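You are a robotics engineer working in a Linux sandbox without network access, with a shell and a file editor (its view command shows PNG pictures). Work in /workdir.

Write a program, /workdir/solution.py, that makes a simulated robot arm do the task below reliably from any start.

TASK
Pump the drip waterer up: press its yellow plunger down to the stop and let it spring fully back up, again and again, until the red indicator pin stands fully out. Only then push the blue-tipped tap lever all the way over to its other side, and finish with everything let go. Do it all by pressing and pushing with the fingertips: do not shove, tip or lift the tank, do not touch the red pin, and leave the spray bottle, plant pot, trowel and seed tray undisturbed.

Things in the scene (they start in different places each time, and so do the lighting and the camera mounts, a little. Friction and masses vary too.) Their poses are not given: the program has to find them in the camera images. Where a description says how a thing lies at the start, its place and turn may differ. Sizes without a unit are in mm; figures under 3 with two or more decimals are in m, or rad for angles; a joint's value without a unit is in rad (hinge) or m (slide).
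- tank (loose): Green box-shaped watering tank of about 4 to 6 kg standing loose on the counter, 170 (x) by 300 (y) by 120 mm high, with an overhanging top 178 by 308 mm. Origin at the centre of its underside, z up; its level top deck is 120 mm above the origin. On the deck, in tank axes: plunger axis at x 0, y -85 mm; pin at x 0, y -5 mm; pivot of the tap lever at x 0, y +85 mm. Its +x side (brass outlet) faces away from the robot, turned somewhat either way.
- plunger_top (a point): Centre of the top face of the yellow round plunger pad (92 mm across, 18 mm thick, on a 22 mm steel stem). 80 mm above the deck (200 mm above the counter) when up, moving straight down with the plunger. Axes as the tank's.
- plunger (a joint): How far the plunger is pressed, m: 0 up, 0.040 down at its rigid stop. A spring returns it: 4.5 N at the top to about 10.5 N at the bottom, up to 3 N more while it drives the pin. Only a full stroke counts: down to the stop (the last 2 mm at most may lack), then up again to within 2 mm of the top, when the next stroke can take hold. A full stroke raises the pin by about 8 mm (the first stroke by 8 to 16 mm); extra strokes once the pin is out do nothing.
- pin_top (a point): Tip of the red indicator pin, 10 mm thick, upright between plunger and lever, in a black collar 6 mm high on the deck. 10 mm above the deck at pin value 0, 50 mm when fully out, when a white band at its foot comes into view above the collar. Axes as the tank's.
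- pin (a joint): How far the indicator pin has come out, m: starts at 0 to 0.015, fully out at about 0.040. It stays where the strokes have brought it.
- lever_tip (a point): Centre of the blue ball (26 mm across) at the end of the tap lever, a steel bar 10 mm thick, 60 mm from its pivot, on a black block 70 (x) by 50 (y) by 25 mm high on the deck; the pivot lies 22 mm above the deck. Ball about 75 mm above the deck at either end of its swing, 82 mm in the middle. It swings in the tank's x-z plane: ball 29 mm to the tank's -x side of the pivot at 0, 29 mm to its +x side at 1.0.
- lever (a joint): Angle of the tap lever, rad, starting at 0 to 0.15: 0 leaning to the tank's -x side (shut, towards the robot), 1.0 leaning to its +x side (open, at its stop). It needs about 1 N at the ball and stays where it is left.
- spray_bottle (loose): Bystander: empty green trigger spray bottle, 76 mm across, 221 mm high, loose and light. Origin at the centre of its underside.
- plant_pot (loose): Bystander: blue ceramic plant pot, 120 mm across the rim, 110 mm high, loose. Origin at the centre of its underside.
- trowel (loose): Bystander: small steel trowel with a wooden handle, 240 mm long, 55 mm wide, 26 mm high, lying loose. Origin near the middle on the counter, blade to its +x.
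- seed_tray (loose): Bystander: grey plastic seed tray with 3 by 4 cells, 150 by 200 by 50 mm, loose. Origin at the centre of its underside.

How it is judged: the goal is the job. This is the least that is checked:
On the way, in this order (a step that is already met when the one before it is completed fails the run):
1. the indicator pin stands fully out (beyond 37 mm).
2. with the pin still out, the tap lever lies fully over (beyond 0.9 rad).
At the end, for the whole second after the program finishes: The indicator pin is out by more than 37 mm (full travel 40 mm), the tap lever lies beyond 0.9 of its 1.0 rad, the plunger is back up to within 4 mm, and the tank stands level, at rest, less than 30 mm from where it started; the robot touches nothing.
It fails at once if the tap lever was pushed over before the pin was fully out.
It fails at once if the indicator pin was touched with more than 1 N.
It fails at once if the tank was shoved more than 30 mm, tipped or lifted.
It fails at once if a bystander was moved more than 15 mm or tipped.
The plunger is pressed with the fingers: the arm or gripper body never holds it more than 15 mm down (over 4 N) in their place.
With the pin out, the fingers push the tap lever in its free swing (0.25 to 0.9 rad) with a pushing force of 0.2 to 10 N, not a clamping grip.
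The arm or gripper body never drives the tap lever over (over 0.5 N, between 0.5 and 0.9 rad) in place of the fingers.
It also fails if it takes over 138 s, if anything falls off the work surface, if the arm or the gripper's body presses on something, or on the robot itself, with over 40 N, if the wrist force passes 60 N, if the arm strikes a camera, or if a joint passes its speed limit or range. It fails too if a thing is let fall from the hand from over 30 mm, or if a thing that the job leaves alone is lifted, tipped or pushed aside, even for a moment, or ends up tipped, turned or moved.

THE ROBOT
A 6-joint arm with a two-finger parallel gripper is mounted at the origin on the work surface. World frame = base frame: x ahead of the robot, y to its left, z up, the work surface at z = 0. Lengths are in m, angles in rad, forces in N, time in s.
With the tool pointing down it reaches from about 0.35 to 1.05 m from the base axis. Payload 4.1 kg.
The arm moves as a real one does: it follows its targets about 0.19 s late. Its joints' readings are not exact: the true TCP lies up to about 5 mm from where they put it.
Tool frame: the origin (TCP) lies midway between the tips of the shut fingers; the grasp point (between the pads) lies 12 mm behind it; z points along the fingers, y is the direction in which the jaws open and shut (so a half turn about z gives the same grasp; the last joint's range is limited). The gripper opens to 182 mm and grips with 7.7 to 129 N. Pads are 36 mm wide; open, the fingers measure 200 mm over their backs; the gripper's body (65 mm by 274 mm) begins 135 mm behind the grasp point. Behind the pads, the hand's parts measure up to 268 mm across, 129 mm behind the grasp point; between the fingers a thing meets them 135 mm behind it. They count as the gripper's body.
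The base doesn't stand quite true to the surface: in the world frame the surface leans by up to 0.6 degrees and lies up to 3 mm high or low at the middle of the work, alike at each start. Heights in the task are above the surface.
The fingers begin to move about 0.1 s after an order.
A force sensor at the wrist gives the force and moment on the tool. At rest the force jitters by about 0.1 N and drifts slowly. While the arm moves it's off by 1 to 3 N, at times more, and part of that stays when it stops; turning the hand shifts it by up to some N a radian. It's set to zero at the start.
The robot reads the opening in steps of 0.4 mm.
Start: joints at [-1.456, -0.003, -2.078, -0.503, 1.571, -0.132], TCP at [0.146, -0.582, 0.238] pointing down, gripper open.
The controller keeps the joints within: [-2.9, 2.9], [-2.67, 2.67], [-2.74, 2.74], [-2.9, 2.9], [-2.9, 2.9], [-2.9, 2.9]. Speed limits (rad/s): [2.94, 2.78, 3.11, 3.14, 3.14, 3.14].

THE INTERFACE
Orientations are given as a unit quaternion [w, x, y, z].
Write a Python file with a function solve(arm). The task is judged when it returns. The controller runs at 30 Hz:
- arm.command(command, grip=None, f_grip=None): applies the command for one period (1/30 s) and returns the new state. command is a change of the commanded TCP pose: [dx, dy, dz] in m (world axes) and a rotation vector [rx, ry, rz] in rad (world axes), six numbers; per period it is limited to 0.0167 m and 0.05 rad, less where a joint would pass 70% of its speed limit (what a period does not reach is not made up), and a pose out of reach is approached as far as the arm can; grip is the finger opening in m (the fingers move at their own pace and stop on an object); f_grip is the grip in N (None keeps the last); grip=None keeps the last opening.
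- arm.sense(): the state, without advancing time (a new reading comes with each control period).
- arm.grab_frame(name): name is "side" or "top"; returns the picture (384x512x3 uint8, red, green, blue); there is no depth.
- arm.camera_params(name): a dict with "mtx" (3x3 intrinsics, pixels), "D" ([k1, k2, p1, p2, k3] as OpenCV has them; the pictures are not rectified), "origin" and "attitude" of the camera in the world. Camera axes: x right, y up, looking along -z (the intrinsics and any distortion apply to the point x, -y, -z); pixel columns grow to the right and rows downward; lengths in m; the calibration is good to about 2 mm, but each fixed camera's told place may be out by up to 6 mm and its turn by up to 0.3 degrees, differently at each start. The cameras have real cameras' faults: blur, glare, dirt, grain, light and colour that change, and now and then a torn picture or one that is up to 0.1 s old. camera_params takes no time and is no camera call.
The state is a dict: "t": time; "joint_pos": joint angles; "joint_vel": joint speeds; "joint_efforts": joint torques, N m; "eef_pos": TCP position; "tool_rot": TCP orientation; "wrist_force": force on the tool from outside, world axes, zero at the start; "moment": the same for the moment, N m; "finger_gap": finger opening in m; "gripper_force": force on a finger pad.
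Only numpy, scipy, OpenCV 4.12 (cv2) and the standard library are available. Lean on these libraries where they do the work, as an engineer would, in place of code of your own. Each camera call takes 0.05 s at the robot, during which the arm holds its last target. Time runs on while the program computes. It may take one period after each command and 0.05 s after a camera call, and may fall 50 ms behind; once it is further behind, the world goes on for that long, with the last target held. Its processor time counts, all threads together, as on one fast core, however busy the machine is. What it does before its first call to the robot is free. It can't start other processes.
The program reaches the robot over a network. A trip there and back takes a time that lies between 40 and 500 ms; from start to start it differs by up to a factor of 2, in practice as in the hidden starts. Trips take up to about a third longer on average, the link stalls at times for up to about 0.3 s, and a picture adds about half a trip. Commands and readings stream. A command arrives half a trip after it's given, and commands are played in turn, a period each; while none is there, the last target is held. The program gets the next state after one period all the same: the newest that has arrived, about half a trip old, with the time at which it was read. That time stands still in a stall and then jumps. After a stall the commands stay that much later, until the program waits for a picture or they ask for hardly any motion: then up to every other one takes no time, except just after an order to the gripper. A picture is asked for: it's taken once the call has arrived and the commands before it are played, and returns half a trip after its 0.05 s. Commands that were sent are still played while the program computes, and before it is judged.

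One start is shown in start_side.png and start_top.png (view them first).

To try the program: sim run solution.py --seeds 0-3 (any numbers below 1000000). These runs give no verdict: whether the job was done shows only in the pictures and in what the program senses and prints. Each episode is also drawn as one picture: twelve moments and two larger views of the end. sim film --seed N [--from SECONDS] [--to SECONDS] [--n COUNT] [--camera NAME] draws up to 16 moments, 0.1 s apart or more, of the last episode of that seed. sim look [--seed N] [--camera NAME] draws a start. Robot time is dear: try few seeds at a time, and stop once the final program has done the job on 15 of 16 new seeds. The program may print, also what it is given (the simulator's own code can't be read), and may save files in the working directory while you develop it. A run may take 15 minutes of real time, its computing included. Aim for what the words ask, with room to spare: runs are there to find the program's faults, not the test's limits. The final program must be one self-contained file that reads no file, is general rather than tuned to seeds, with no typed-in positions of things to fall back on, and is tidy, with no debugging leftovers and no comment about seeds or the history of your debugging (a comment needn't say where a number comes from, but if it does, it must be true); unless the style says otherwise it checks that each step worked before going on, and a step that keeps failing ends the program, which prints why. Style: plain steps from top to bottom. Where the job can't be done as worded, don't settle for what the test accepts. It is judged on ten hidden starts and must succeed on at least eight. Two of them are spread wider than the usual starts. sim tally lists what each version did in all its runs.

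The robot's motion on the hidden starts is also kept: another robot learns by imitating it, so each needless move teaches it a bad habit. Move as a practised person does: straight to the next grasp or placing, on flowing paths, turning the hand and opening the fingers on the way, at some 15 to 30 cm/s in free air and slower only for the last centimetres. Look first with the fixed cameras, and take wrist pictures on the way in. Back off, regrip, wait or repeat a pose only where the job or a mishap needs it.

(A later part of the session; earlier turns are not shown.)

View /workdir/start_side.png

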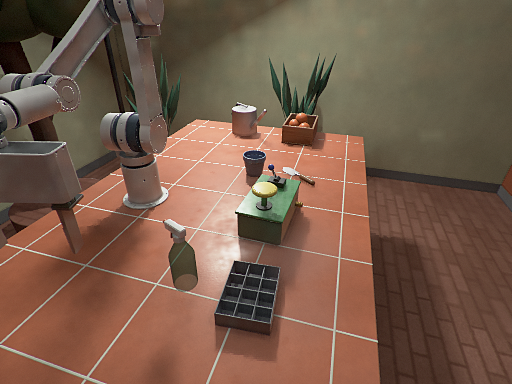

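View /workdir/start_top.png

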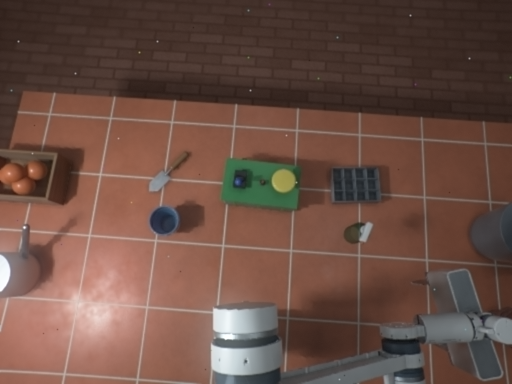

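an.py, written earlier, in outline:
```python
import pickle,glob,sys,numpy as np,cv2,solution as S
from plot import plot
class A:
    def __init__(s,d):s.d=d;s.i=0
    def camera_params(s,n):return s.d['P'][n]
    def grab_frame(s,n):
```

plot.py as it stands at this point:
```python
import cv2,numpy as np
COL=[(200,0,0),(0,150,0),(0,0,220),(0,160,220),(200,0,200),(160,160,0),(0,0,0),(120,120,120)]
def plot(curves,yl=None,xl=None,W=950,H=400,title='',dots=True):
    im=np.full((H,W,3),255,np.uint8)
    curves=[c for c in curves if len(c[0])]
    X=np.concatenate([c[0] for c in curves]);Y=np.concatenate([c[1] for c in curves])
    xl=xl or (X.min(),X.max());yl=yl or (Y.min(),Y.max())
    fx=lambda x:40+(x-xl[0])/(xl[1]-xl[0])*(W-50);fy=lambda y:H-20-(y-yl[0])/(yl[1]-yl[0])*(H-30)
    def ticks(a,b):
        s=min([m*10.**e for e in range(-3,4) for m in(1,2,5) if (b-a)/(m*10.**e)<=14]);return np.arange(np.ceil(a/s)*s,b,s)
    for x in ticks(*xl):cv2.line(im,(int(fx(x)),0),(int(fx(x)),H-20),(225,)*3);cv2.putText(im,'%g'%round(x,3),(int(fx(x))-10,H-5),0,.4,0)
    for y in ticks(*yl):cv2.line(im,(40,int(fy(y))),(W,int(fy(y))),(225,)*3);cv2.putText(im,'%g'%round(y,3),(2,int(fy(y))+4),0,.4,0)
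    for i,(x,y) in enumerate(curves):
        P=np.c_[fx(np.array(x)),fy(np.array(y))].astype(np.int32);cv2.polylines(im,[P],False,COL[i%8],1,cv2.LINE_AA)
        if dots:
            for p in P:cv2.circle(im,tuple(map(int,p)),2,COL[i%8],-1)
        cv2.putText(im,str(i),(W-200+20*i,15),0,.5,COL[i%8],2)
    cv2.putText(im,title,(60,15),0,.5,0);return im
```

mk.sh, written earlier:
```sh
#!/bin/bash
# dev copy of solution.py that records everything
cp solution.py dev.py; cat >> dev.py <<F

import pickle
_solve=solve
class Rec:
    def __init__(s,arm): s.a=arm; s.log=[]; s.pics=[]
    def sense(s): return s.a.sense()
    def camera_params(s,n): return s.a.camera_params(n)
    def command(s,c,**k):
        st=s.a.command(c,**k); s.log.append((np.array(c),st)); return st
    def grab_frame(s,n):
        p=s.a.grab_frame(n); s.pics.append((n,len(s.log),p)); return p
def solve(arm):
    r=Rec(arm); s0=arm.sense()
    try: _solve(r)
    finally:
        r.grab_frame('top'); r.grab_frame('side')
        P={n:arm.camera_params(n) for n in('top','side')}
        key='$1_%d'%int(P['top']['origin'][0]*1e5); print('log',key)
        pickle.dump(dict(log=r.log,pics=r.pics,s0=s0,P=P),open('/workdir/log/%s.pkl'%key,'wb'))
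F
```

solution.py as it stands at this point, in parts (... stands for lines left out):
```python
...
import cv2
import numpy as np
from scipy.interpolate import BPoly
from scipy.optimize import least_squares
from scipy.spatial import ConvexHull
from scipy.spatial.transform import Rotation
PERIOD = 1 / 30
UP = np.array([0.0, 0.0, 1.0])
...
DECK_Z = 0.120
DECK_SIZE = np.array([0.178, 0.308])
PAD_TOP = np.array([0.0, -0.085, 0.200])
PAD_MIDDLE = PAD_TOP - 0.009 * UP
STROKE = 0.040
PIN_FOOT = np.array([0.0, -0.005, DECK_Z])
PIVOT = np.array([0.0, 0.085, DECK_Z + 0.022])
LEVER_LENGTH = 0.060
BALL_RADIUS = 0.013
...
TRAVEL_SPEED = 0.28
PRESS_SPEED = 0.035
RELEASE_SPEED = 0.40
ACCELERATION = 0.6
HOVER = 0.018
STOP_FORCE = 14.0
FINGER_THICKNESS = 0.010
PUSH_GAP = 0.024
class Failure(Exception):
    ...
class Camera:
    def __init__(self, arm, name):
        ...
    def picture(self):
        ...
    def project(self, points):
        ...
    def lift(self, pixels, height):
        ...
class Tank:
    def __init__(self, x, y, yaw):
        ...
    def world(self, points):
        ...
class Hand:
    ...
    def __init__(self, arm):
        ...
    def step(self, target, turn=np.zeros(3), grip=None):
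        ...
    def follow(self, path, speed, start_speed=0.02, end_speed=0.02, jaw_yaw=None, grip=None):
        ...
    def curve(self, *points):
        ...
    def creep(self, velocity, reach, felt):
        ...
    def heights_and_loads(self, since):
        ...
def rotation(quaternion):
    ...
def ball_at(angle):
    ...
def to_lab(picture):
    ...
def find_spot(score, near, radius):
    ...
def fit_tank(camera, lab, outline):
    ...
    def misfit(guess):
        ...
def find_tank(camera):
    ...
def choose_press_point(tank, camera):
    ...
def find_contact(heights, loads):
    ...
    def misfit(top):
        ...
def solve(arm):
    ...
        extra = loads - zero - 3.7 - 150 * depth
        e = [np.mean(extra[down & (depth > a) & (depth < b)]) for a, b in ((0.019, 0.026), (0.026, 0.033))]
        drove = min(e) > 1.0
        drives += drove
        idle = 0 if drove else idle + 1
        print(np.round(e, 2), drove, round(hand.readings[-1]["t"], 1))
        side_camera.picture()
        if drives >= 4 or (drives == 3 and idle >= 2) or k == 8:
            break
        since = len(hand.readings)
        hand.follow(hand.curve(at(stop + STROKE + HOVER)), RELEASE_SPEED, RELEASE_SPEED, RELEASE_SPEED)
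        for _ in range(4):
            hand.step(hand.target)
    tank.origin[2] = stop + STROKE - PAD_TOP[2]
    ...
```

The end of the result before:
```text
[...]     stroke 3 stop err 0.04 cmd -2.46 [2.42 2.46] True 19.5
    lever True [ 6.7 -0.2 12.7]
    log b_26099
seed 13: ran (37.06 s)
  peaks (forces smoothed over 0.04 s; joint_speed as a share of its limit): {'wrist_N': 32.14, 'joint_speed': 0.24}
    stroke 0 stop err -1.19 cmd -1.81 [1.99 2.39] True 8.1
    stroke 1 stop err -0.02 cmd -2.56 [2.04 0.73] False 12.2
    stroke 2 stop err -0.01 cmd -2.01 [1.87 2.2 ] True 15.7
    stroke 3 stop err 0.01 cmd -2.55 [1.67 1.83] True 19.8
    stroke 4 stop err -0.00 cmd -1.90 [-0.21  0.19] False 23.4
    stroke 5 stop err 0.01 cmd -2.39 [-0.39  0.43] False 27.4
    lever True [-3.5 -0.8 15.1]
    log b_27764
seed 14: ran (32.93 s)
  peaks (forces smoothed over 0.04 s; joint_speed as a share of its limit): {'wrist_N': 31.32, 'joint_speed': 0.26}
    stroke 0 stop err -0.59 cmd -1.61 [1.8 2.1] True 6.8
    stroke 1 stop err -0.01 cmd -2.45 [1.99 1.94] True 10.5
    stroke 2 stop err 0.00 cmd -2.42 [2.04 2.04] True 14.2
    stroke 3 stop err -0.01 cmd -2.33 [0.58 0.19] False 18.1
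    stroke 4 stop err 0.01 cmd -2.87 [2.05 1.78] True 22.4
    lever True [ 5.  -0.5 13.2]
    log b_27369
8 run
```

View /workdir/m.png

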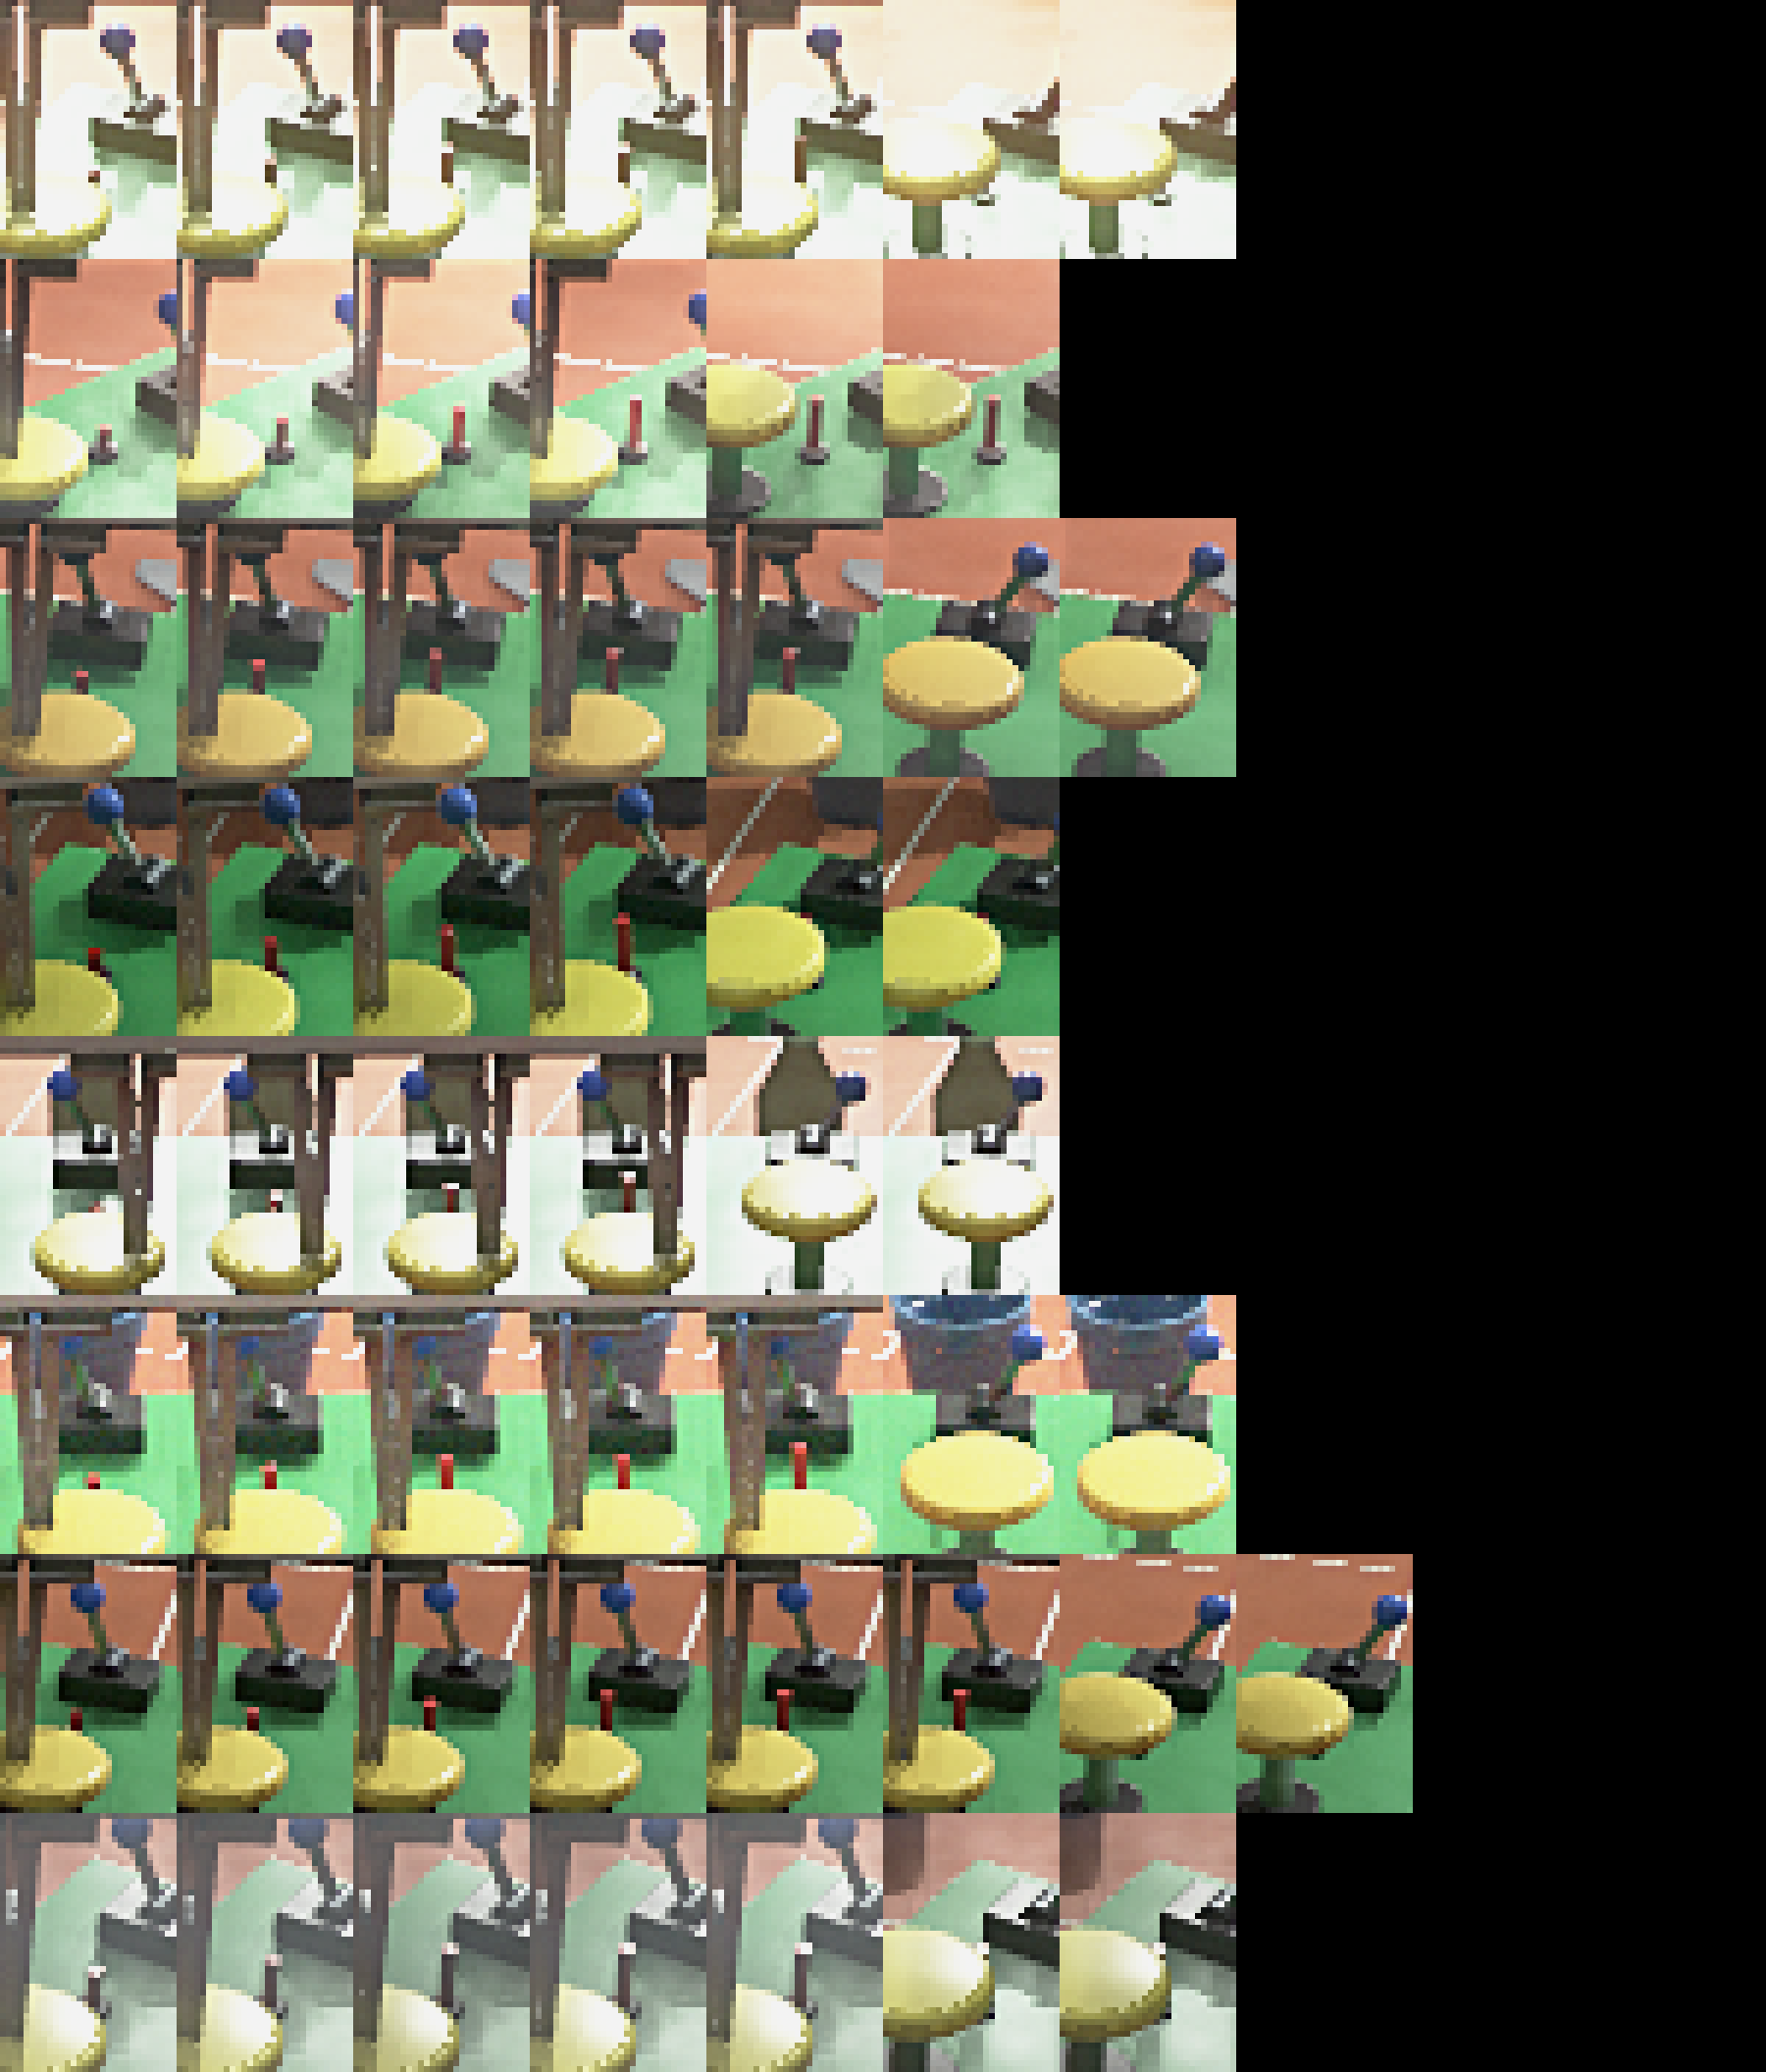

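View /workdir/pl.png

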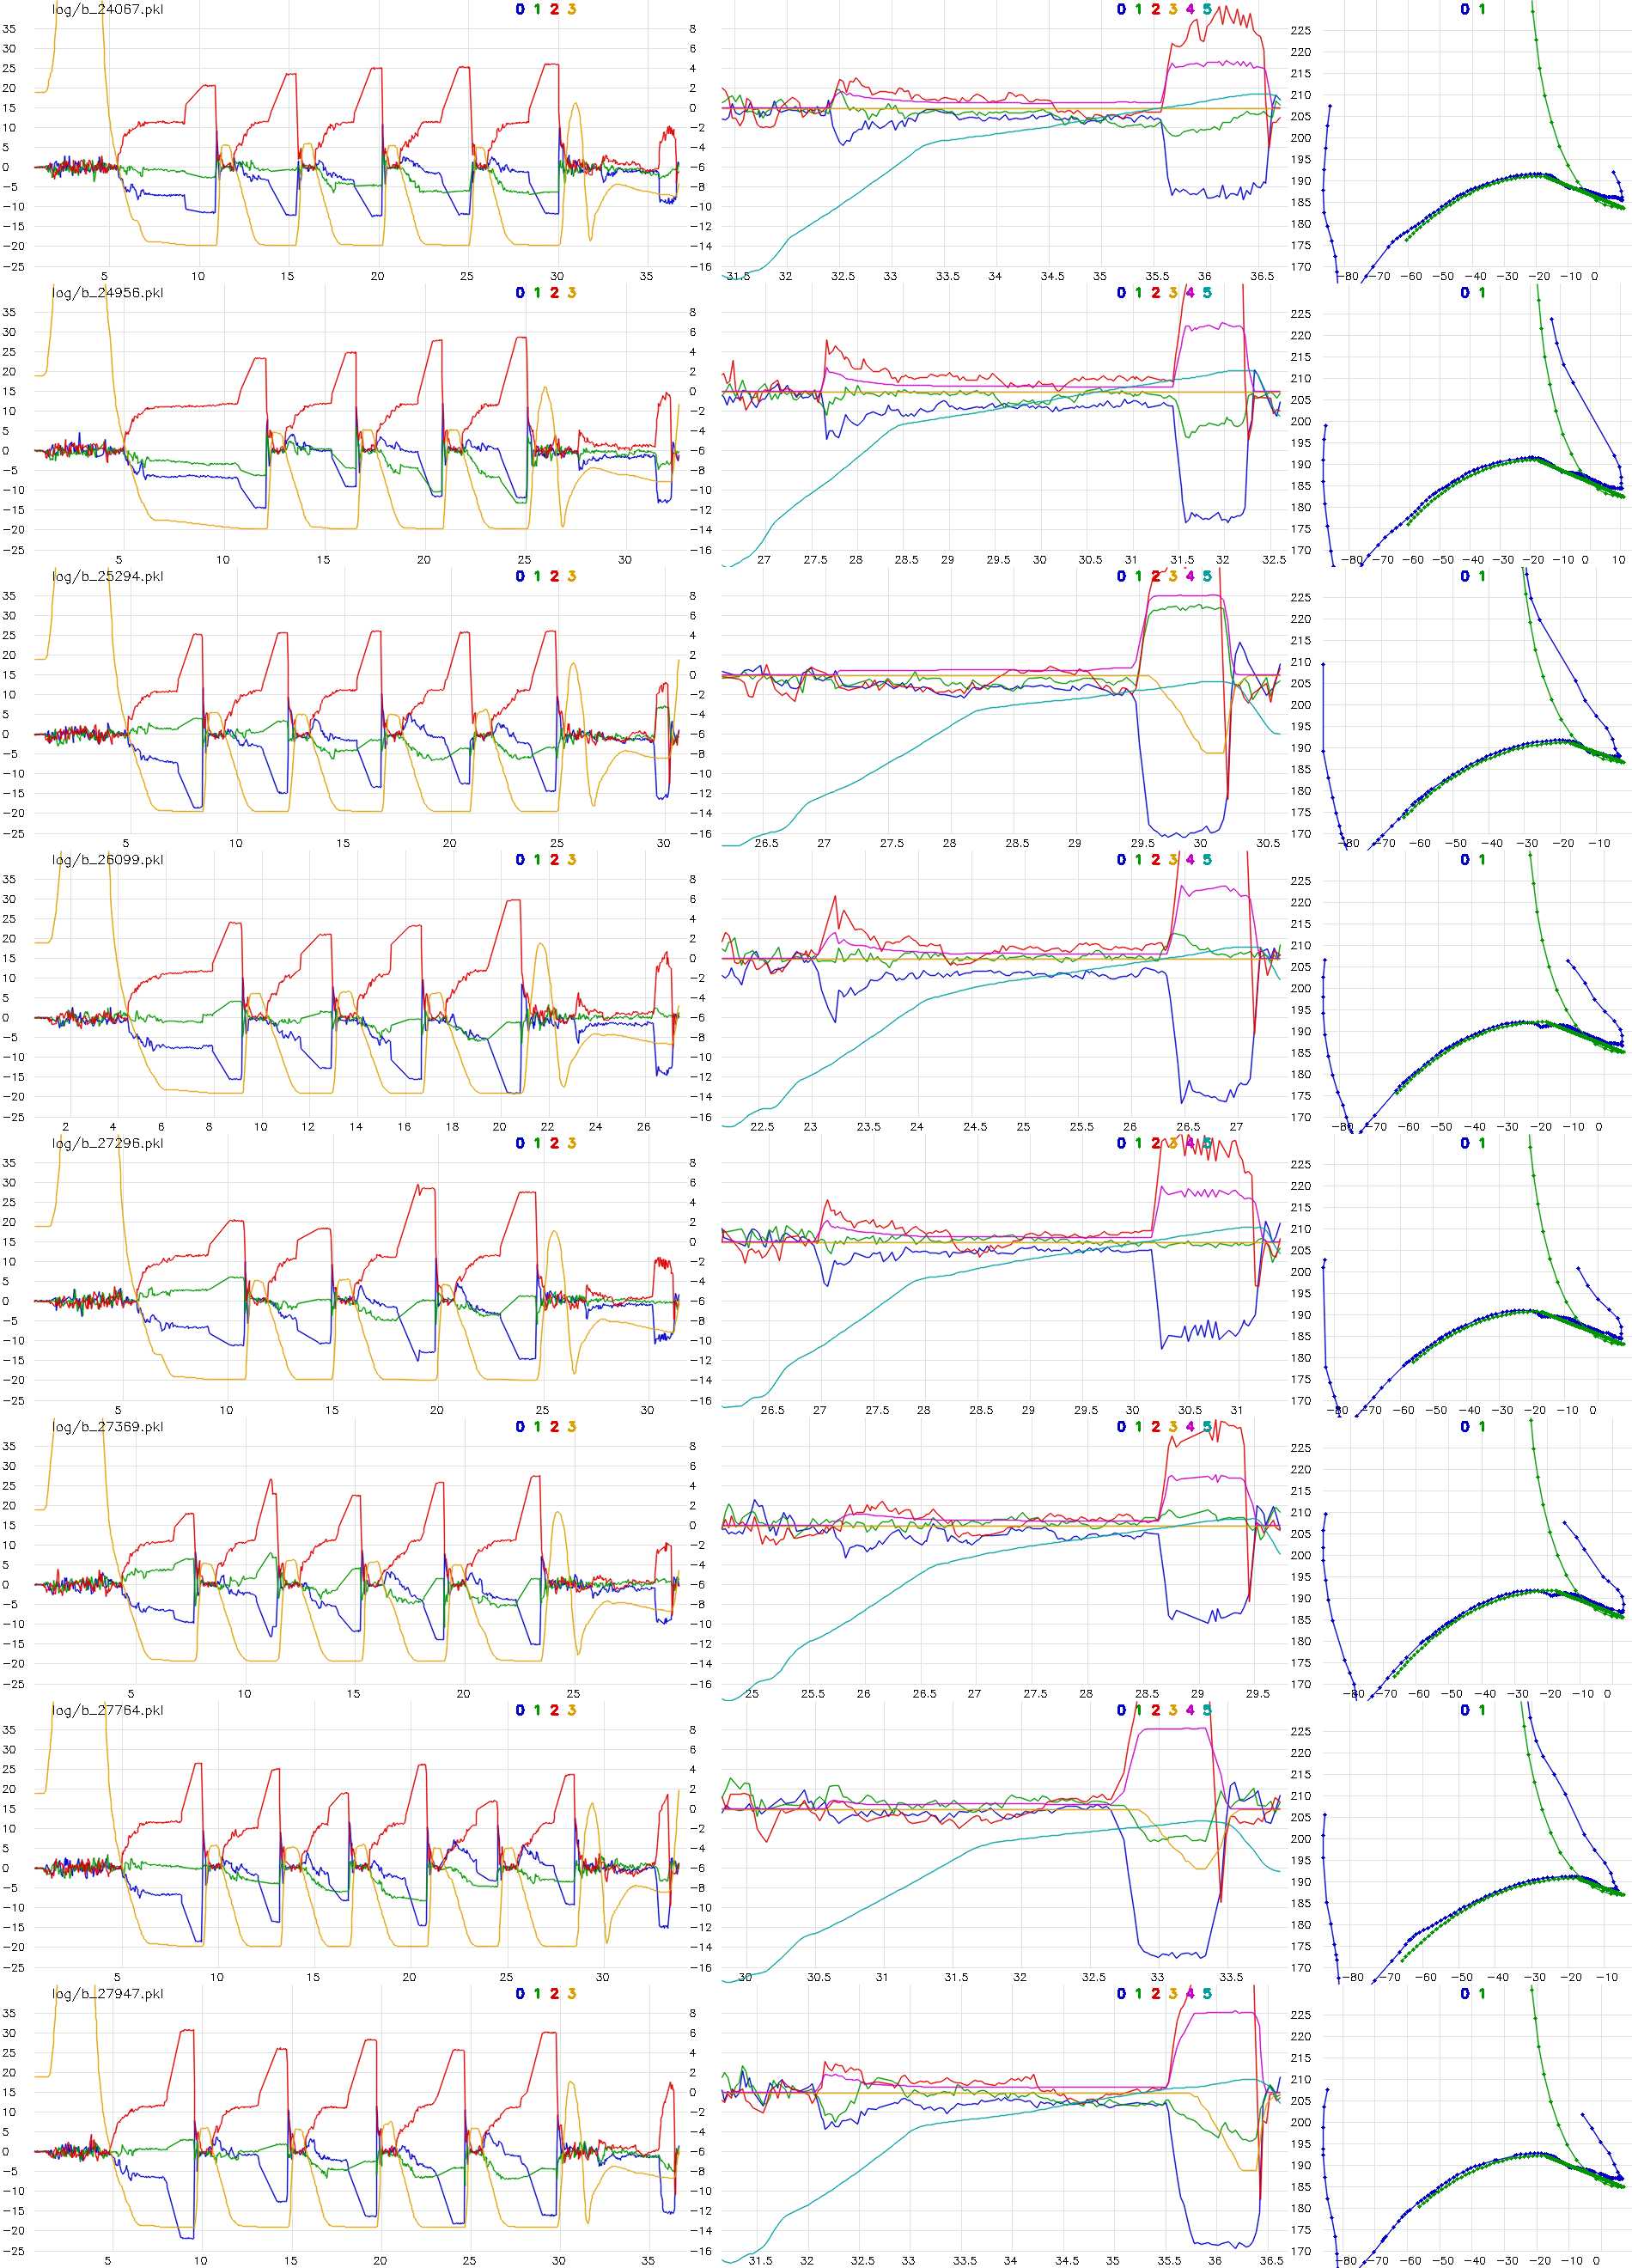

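```bash
cd /workdir; cat > t5.py <<'E'
import glob,numpy as np,cv2,solution as S
from an import load
for f in sorted(glob.glob('log/[ab]_*.pkl')):
    d=load(f);p=d['p'];gf=d['gf'];T=d['tank']
    m=np.where((p[:,1]>60)&(d['t']>8))[0]
    i=m[gf[m]>.15][0]; j=m[(gf[m]>1.2)&(p[m,0]>-25)][0]
    lab=S.to_lab(d['pics'][0][2]);b,_=S.find_spot(-lab[...,2],d['top'].project(T.world(S.ball_at(.075))),9)
    b=(d['top'].lift(b,S.ball_at(.075)[2])-T.origin)@T.axes*1e3
    print(f,'free %.1f touch %.1f stop %.1f  travel %.1f ballx %.1f sum %.1f'%(p[i-1,0],p[i,0],p[j,0],p[j,0]-p[i-1,0],b[0],p[j,0]-p[i-1,0]+b[0]), gf[i-4:i+3].round(2))
E
python3 t5.py
cat > pin.py <<'E'
import numpy as np,cv2
from scipy.ndimage import map_coordinates
from solution import *
def sample(ch,px): return map_coordinates(ch,[px[...,1],px[...,0]],order=1,mode='nearest')
def measure(camera,tank,pic,dbg=None):
    lab=to_lab(pic)
    view=tank.world(PAD_TOP)-camera.origin
    a=np.arctan2(-view[1],-view[0])+np.radians(np.linspace(-90,90,37))
    ring=np.c_[np.cos(a),np.sin(a),0*a]
    rim=camera.project(tank.world(PAD_TOP)-(STROKE+.015)*UP+.045*ring)
    n=np.gradient(rim,axis=0)[:,::-1]*[1,-1]; n/=np.linalg.norm(n,axis=1)[:,None]
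    n*=np.sign(n[18,1])
    sh=np.mgrid[-6:6.01:.2,-6:6.01:.2].reshape(2,-1).T
    P=rim+sh[:,None]
    sc=np.sqrt(np.maximum(sample(lab[...,2],P-n)-sample(lab[...,2],P+n),0)).mean(1)
    shift=sh[sc.argmax()]
    rgb=pic.astype(np.float32)
    red=(rgb[...,0]-rgb[...,1])/(rgb[...,0]+rgb[...,1]+40)
    hs=np.arange(.026,.064,.001)
    axis=camera.project(tank.world(PIN_FOOT)+np.outer(hs,UP))+shift
    dx=np.arange(-2,2.01,.25)
    G=axis+np.c_[dx,0*dx][:,None]
    ridge=sample(red,G)-np.maximum(sample(red,G+[2.5,0]),sample(red,G-[2.5,0]))
    k=ridge[:,hs<.038].mean(1).argmax();prof=ridge[k]
    body=prof[hs<.038].mean()
    i=np.cumsum(prof-body*.4).argmax()
    if dbg is not None: dbg.update(rim=rim+shift,axis=G[k],i=i)
    return hs[i],body,sc.max(),shift,dx[k]
E
cat > t6.py <<'E'
import glob,numpy as np,cv2,pin
from an import load
np.set_printoptions(precision=1,suppress=True)
GT={'a_25995':[16,24,32,40],'a_25296':[24,32,40,40,40,40],'a_26704':[24,32,32,40,40,40,40],'a_28027':[16,24,32,40],'b_24067':[16,24,32,32,40],'b_27296':[16,24,32,40],'b_25294':[24,32,40,40,40],'b_27947':[24,32,40,40,40],'b_24956':[16,24,32,40],'b_26099':[16,24,32,40],'b_27764':[24,24,32,40,40,40],'b_27369':[16,24,32,32,40]}
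ims=[]
for k,g in GT.items():
    d=load('log/%s.pkl'%k);pics=[x[2] for x in d['pics'] if x[0]=='side'];out=[]
    u,v=d['side'].project(d['tank'].world([0,-.045,.16])).astype(int);u-=22;v-=18
    for n,(h,pic) in enumerate(zip(g,pics)):
        dbg={};r=pin.measure(d['side'],d['tank'],pic,dbg);out.append('%d:%2.0f(%.2f)'%(h,r[0]*1e3-10,r[1]))
        if n in(g.index(32),g.index(40)):
            im=cv2.resize(pic[v:v+40,u:u+44,::-1],None,fx=7,fy=7,interpolation=cv2.INTER_NEAREST)
            for q in list(dbg['rim'])+[dbg['axis'][dbg['i']]]:cv2.circle(im,((q-[u,v]+.5)*7).astype(int),2,(255,0,0),-1)
            ims.append(im)
    print(k,' '.join(out),'%.1f'%r[2],r[3],r[4])
cv2.imwrite('m.png',np.vstack([np.hstack(ims[i:i+6]) for i in range(0,24,6)]))
E
python3 t6.py
```

View /workdir/m.png

```text
log/a_25296.pkl free -59.0 touch -58.0 stop -5.8  travel 53.2 ballx -17.5 sum 35.7 [0.   0.   0.   0.   1.35 3.93 1.97]
log/a_25995.pkl free -58.0 touch -56.8 stop -5.4  travel 52.6 ballx -20.7 sum 31.9 [0.   0.   0.   0.   1.77 1.84 1.65]
log/a_26704.pkl free -52.7 touch -51.5 stop -2.0  travel 50.7 ballx -18.0 sum 32.7 [0.   0.   0.   0.   1.71 1.65 1.3 ]
log/a_28027.pkl free -56.6 touch -54.3 stop 1.4  travel 58.0 ballx -24.2 sum 33.8 [0.   0.   0.   0.   1.15 5.79 0.55]
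log/b_24067.pkl free -53.2 touch -51.8 stop 0.1  travel 53.3 ballx -20.6 sum 32.7 [0.   0.   0.   0.   0.89 1.3  1.52]
log/b_24956.pkl free -48.0 touch -46.9 stop 5.9  travel 53.9 ballx -23.4 sum 30.5 [0.   0.   0.   0.   1.14 2.4  1.92]
log/b_25294.pkl free -58.7 touch -57.7 stop -8.0  travel 50.6 ballx -15.6 sum 35.1 [0.   0.   0.   0.   0.38 0.39 0.39]
log/b_26099.pkl free -58.0 touch -57.1 stop 0.3  travel 58.3 ballx -23.7 sum 34.6 [0.   0.   0.   0.   0.44 0.95 2.07]
log/b_27296.pkl free -55.0 touch -54.0 stop 0.7  travel 55.7 ballx -22.2 sum 33.5 [0.   0.   0.   0.   0.62 1.24 1.88]
log/b_27369.pkl free -53.0 touch -51.9 stop -1.4  travel 51.6 ballx -17.3 sum 34.3 [0.   0.   0.   0.   0.46 0.65 0.85]
log/b_27764.pkl free -60.8 touch -59.8 stop -10.0  travel 50.8 ballx -16.5 sum 34.4 [0.   0.   0.   0.   0.71 0.88 0.81]
log/b_27947.pkl free -54.7 touch -53.6 stop 1.8  travel 56.5 ballx -21.9 sum 34.7 [0.   0.   0.   0.   0.47 1.03 1.42]
a_25995 16:51(0.00) 24:17(0.01) 32:25(0.28) 40:29(0.37) 5.2 [-0.6 -0.6] -0.5
a_25296 24:24(0.13) 32:29(0.35) 40:38(0.30) 40:38(0.29) 40:38(0.28) 40:38(0.29) 4.7 [ 2.  -0.2] -0.5
a_26704 24:20(0.14) 32:30(0.56) 32:31(0.52) 40:37(0.49) 40:35(0.46) 40:36(0.48) 40:36(0.48) 3.5 [1.2 0.6] -0.5
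a_28027 16:17(-0.01) 24:22(0.20) 32:28(0.47) 40:33(0.51) 3.4 [ 2.2 -0.8] 0.0
b_24067 16:29(0.00) 24:27(0.00) 32:24(0.12) 32:24(0.11) 40:33(0.15) 5.0 [ 0.  -0.6] -0.5
b_27296 16:44(-0.00) 24:26(0.08) 32:25(0.35) 40:31(0.36) 4.9 [0.8 0. ] -0.5
b_25294 24:22(0.17) 32:28(0.41) 40:35(0.30) 40:35(0.29) 40:36(0.30) 3.2 [-1.8 -1.2] -0.25
b_27947 24:21(0.02) 32:28(0.11) 40:36(0.10) 40:31(0.11) 40:32(0.12) 3.6 [ 0. -2.] 0.25
b_24956 16:36(0.01) 24:22(0.10) 32:27(0.36) 40:34(0.41) 4.2 [ 2.4 -1. ] 0.0
b_26099 16:54(-0.01) 24:24(0.47) 32:32(0.69) 40:41(0.69) 4.4 [-0.6  0. ] -0.25
b_27764 24:24(0.39) 24:24(0.47) 32:32(0.76) 40:37(0.72) 40:37(0.71) 40:37(0.72) 3.9 [-2.4 -0.2] -0.25
b_27369 16:19(0.08) 24:26(0.51) 32:31(0.72) 32:31(0.73) 40:40(0.71) 4.0 [1.  2.4] -0.75
```

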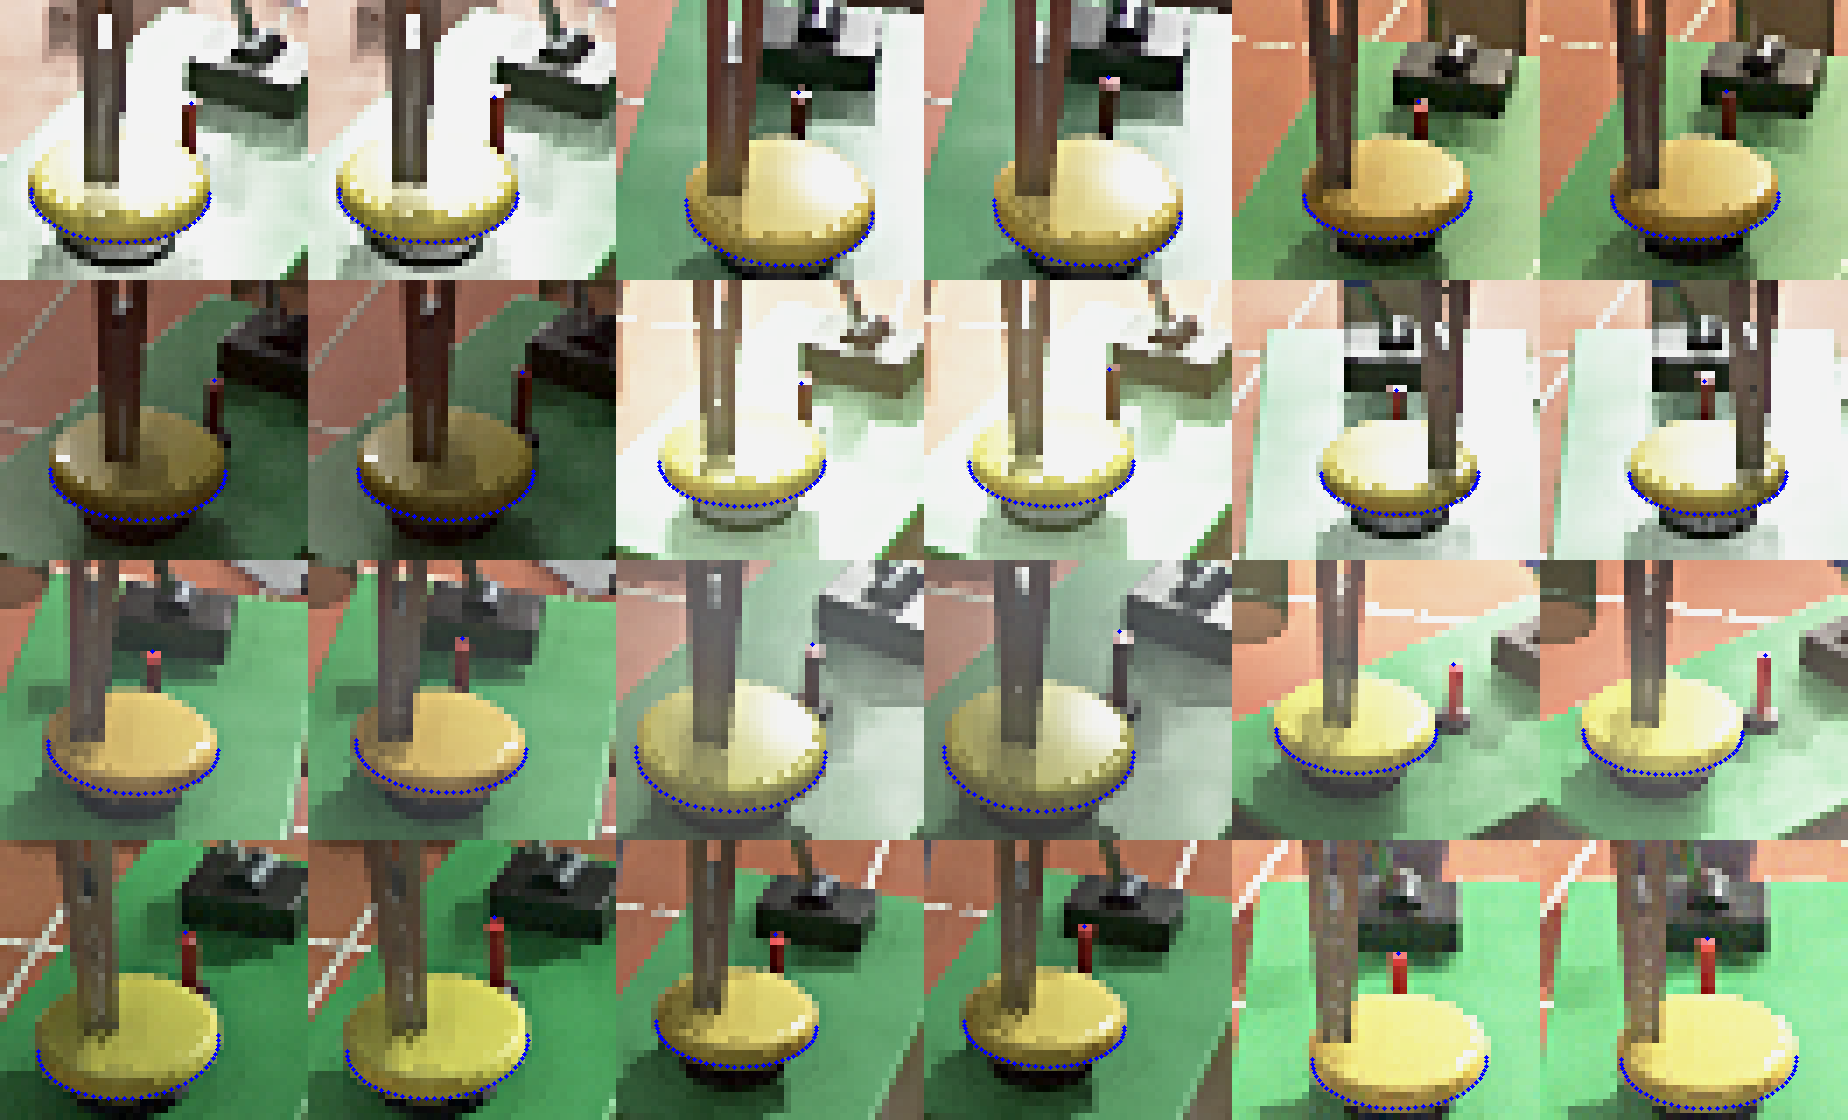

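```bash
cd /workdir; ./mk.sh c; sed -i 's/if drives >= 4 or (drives == 3 and idle >= 2) or k == 8/if idle >= 3 or k == 8/' dev.py; sim run dev.py --seeds 0,8 | grep -v -e FIT -e printed -e drawn
cat > t7.py <<'E'
import glob,numpy as np,cv2
from an import load
from plot import plot
ims=[]
for f in sorted(glob.glob('log/[ab]_*.pkl')):
    d=load(f);p=d['p'];F=d['F'];idx=[x[1] for x in d['pics'] if x[0]=='side'][:-2]
    stop=p[idx[0]-1,2];cur=[]
    for a,b in zip([0]+idx,idx):
        dep=stop+40-p[a:b,2];m=(np.arange(b-a)>dep.argmin())&(dep>1)&(dep<39.5)
        cur.append((dep[m],F[a:b,2][m]-3.7-.15*dep[m]))
    ims.append(plot(cur,yl=(-1.5,3.5),W=630,H=300,title=f,dots=False))
cv2.imwrite('pl.png',np.vstack([np.hstack(ims[i:i+3]) for i in range(0,12,3)]))
E
python3 t7.py
```

View /workdir/pl.png

```text
seed 0: ran (43.97 s)
  peaks (forces smoothed over 0.04 s; joint_speed as a share of its limit): {'wrist_N': 32.46, 'joint_speed': 0.24}
    numpy/_core/fromnumeric.py:3860: RuntimeWarning: Mean of empty slice.
      return _methods._mean(a, axis=axis, dtype=dtype,
    numpy/_core/_methods.py:144: RuntimeWarning: invalid value encountered in scalar divide
      ret = ret.dtype.type(ret / rcount)
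    stroke 0 stop err -0.14 cmd -1.86 [2.   2.09] True 7.4
    stroke 1 stop err -0.01 cmd -2.93 [2.05 2.3 ] True 12.0
    stroke 2 stop err 0.00 cmd -2.94 [1.88 2.3 ] True 16.6
    stroke 3 stop err -0.00 cmd -2.86 [1.42 2.14] True 21.0
    stroke 4 stop err 0.00 cmd -2.62 [-0.34   nan] False 25.5
    stroke 5 stop err -0.00 cmd -1.98 [0.56 0.09] False 29.2
    stroke 6 stop err 0.01 cmd -2.63 [0.4  0.06] False 33.4
    lever True [ 0.9 -0.6 14.2]
    log c_25995
seed 8: ran (50.6 s)
  peaks (forces smoothed over 0.04 s; joint_speed as a share of its limit): {'wrist_N': 35.58, 'joint_speed': 0.25}
    stroke 0 stop err -0.90 cmd -2.14 [1.93 1.99] True 9.1
    stroke 1 stop err -0.01 cmd -2.01 [2.4  2.13] True 13.3
    stroke 2 stop err 0.02 cmd -2.76 [2.05 2.32] True 18.1
    stroke 3 stop err 0.00 cmd -2.82 [2.03 1.93] True 23.0
    stroke 4 stop err 0.01 cmd -2.91 [ 0.37 -0.11] False 27.8
    stroke 5 stop err -0.01 cmd -2.77 [-0.13  0.18] False 32.5
    stroke 6 stop err 0.00 cmd -3.06 [0.01 0.05] False 37.5
    lever True [ 7.2 -0.4 12.6]
    log c_27296
2 run
```

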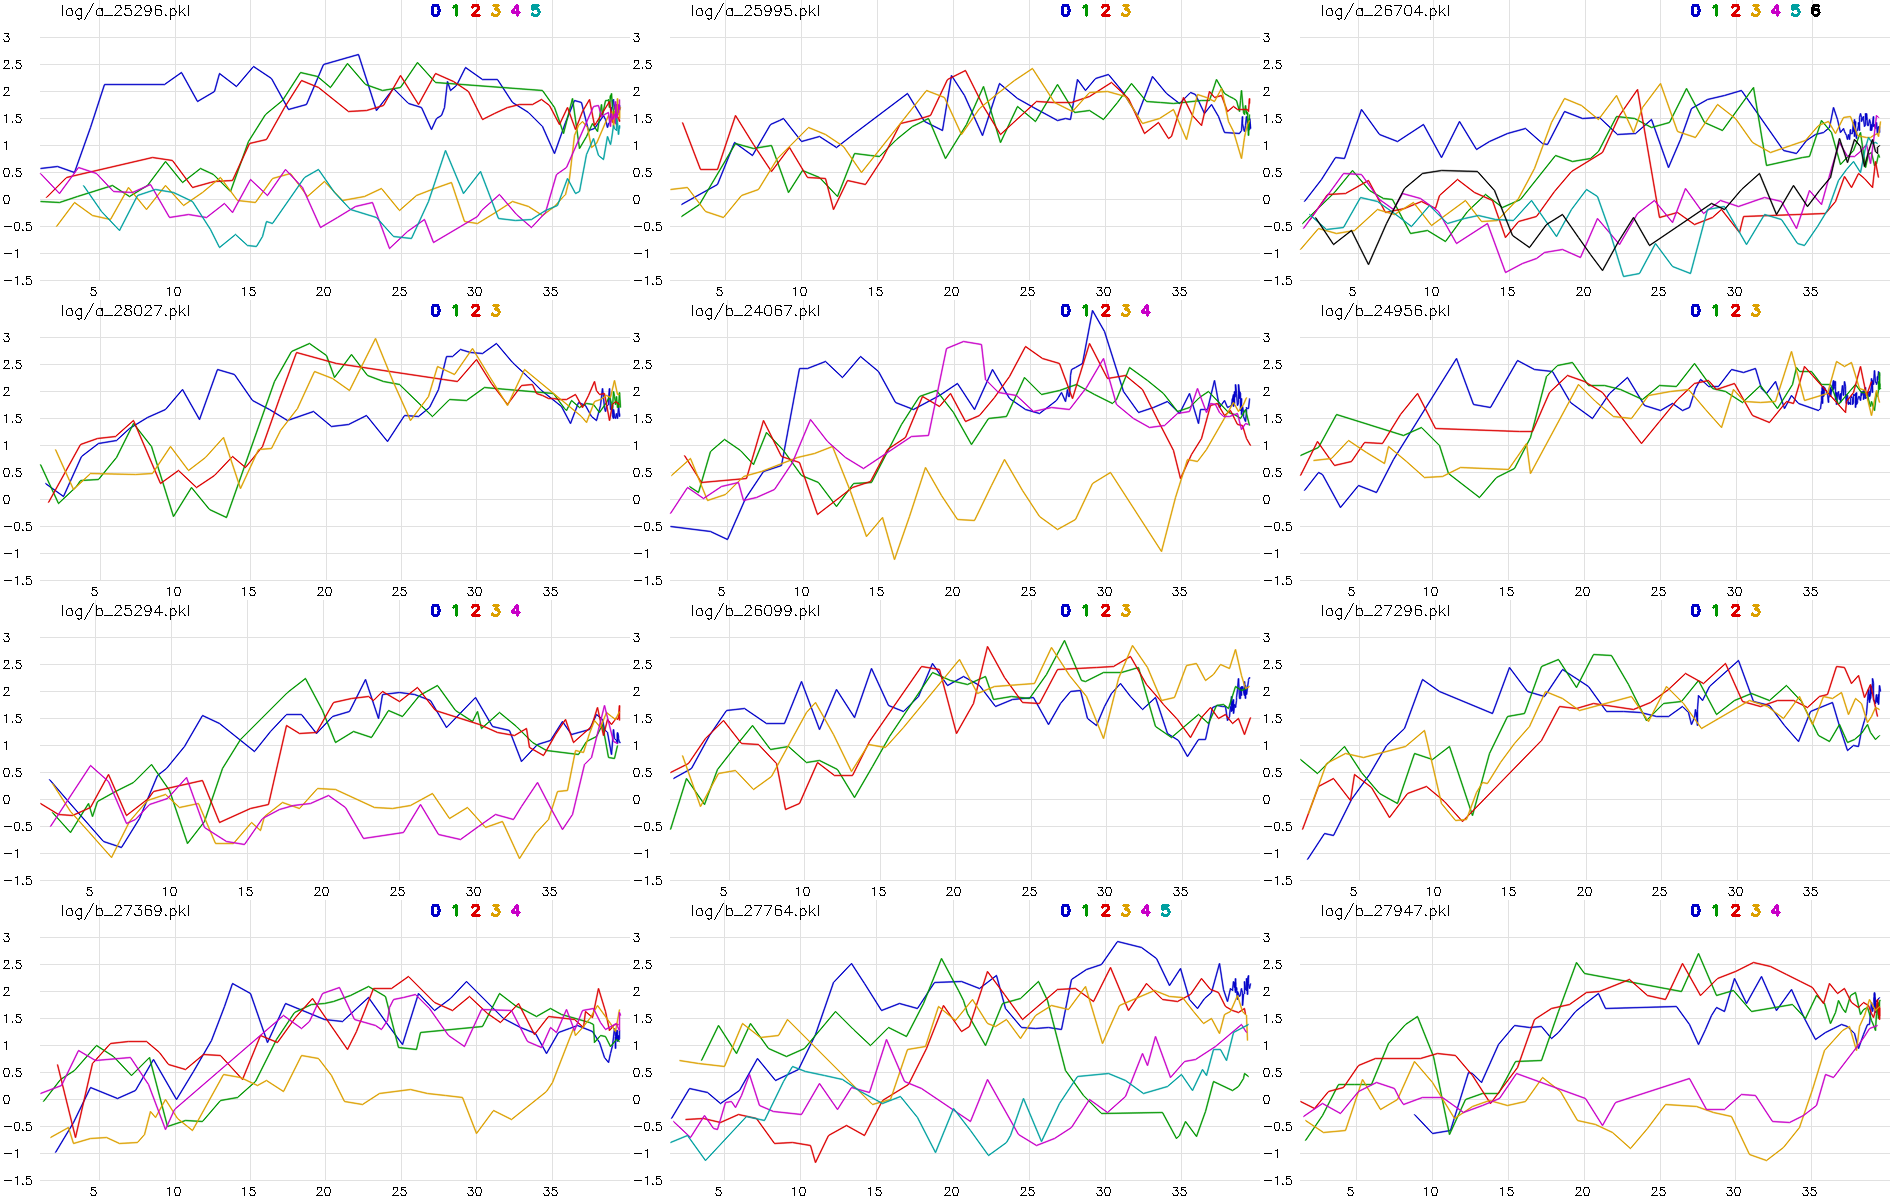

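```bash
cd /workdir; cat > t8.py <<'E'
import glob,numpy as np,cv2,pin,pickle
from pin import *
from an import load
GT={'a_25995':[16,24,32,40],'c_25995':[16,24,32,40,40],'a_25296':[24,32,40,40],'a_26704':[24,32,32,40,40],'a_28027':[16,24,32,40],'b_24067':[16,24,32,32,40],'b_27296':[16,24,32,40],'c_27296':[16,24,32,40,40],'b_25294':[24,32,40,40],'b_27947':[24,32,40,40],'b_24956':[16,24,32,40],'b_26099':[16,24,32,40],'b_27764':[24,24,32,40,40],'b_27369':[16,24,32,32,40]}
C=[]
for k,g in GT.items():
    d=load('log/%s.pkl'%k);pics=[x[2] for x in d['pics'] if x[0]=='side']
    for h,pic in zip(g,pics):
        if h>=32:C.append((k,h,d['side'],d['tank'],pic))
def shiftof(camera,tank,pic,mode):
    lab=to_lab(pic);ch=lab[...,2]
    f=pic.astype(np.float32)
    if mode=='ratio': ch=cv2.GaussianBlur((f[...,0]-f[...,2])/(f[...,0]+f[...,2]+30),(0,0),.6)
    if mode=='rb': ch=cv2.GaussianBlur((f[...,0]-f[...,2]),(0,0),.6)
    view=tank.world(PAD_TOP)-camera.origin
    a=np.arctan2(-view[1],-view[0])+np.radians(np.linspace(-90,90,37))
    rim=camera.project(tank.world(PAD_TOP)-(STROKE+.015)*UP+.045*np.c_[np.cos(a),np.sin(a),0*a])
    n=np.gradient(rim,axis=0)[:,::-1]*[1,-1]; n/=np.linalg.norm(n,axis=1)[:,None];n*=np.sign(n[18,1])
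    sh=np.mgrid[-6:6.01:.2,-6:6.01:.2].reshape(2,-1).T;P=rim+sh[:,None]
    return sh[np.sqrt(np.maximum(sample(ch,P-n)-sample(ch,P+n),0)).mean(1).argmax()]
def top(camera,tank,pic,shift,feat,frac):
    f=pic.astype(np.float32)
    red={'r40':(f[...,0]-f[...,1])/(f[...,0]+f[...,1]+40),'r10':(f[...,0]-f[...,1])/(f[...,0]+f[...,1]+10),'a':cv2.cvtColor(pic,cv2.COLOR_RGB2LAB)[...,1].astype(np.float32),'d':f[...,0]-f[...,1]}[feat[0]]
    hs=np.arange(.026,.064,.0005);axis=camera.project(tank.world(PIN_FOOT)+np.outer(hs,UP))+shift
    dx=np.arange(-2,2.01,.25);G=axis+np.c_[dx,0*dx][:,None]
    L,R=sample(red,G+[2.5,0]),sample(red,G-[2.5,0]);c=sample(red,G)
    ridge=c-np.maximum(L,R);k=ridge[:,hs<.038].mean(1).argmax()
    prof={'max':ridge,'mean':c-(L+R)/2,'abs':c-(128 if feat[0]=='a' else 0)}[feat[1]][k]
    body=prof[(hs<.037)&(hs>.029)].mean()
    return hs[np.cumsum(prof-body*frac).argmax()]*1e3-10
y=np.array([c[1] for c in C]);res=[]
for mode in('lab','ratio','rb'):
    sh=[shiftof(*c[2:],mode) for c in C]
    for feat in [(a,b) for a in('r40','r10','a','d') for b in('max','mean','abs')]:
        for frac in(.15,.25,.4,.55,.7):
            v=np.array([top(*c[2:],s,feat,frac) for c,s in zip(C,sh)]);a,b=v[y==32],v[y==40]
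            res.append(((b.mean()-a.mean())/(a.std()+b.std()),mode,feat,frac,a.min(),a.max(),b.min(),b.max(),a.std().round(1),b.std().round(1)))
for r in sorted(res,reverse=True)[:14]:print('%.2f'%r[0],*[round(float(x),2) if not isinstance(x,(str,tuple)) else x for x in r[1:]])
E
python3 t8.py
```

```text
1.25 lab ('r10', 'abs') 0.7 23.5 31.0 27.0 39.0 1.9 3.0
1.22 ratio ('r10', 'abs') 0.15 25.5 34.0 32.0 42.0 2.8 3.0
1.21 lab ('r10', 'abs') 0.15 24.5 33.0 30.0 40.5 2.7 3.0
1.20 ratio ('r10', 'abs') 0.55 24.5 33.0 30.0 41.0 2.5 3.5
1.18 lab ('r40', 'abs') 0.15 24.5 33.5 30.0 41.0 2.8 3.1
1.18 ratio ('r10', 'mean') 0.15 25.5 35.5 32.0 43.5 3.3 3.2
1.16 ratio ('r10', 'abs') 0.25 25.0 33.5 31.5 42.0 2.8 3.2
1.16 rb ('r10', 'abs') 0.15 24.5 33.0 30.0 41.0 2.9 3.2
1.15 lab ('r10', 'mean') 0.15 24.5 34.0 30.0 42.5 3.1 3.2
1.15 lab ('r40', 'mean') 0.25 24.5 33.5 30.0 42.0 3.1 3.2
1.15 lab ('r10', 'mean') 0.25 24.5 34.0 30.0 41.5 3.1 3.1
1.15 lab ('r40', 'mean') 0.15 24.5 34.5 30.0 42.5 3.2 3.2
1.15 lab ('r10', 'abs') 0.25 24.5 33.0 29.0 40.0 2.6 3.1
1.14 ratio ('r40', 'mean') 0.15 25.5 36.0 32.0 44.0 3.4 3.2
```

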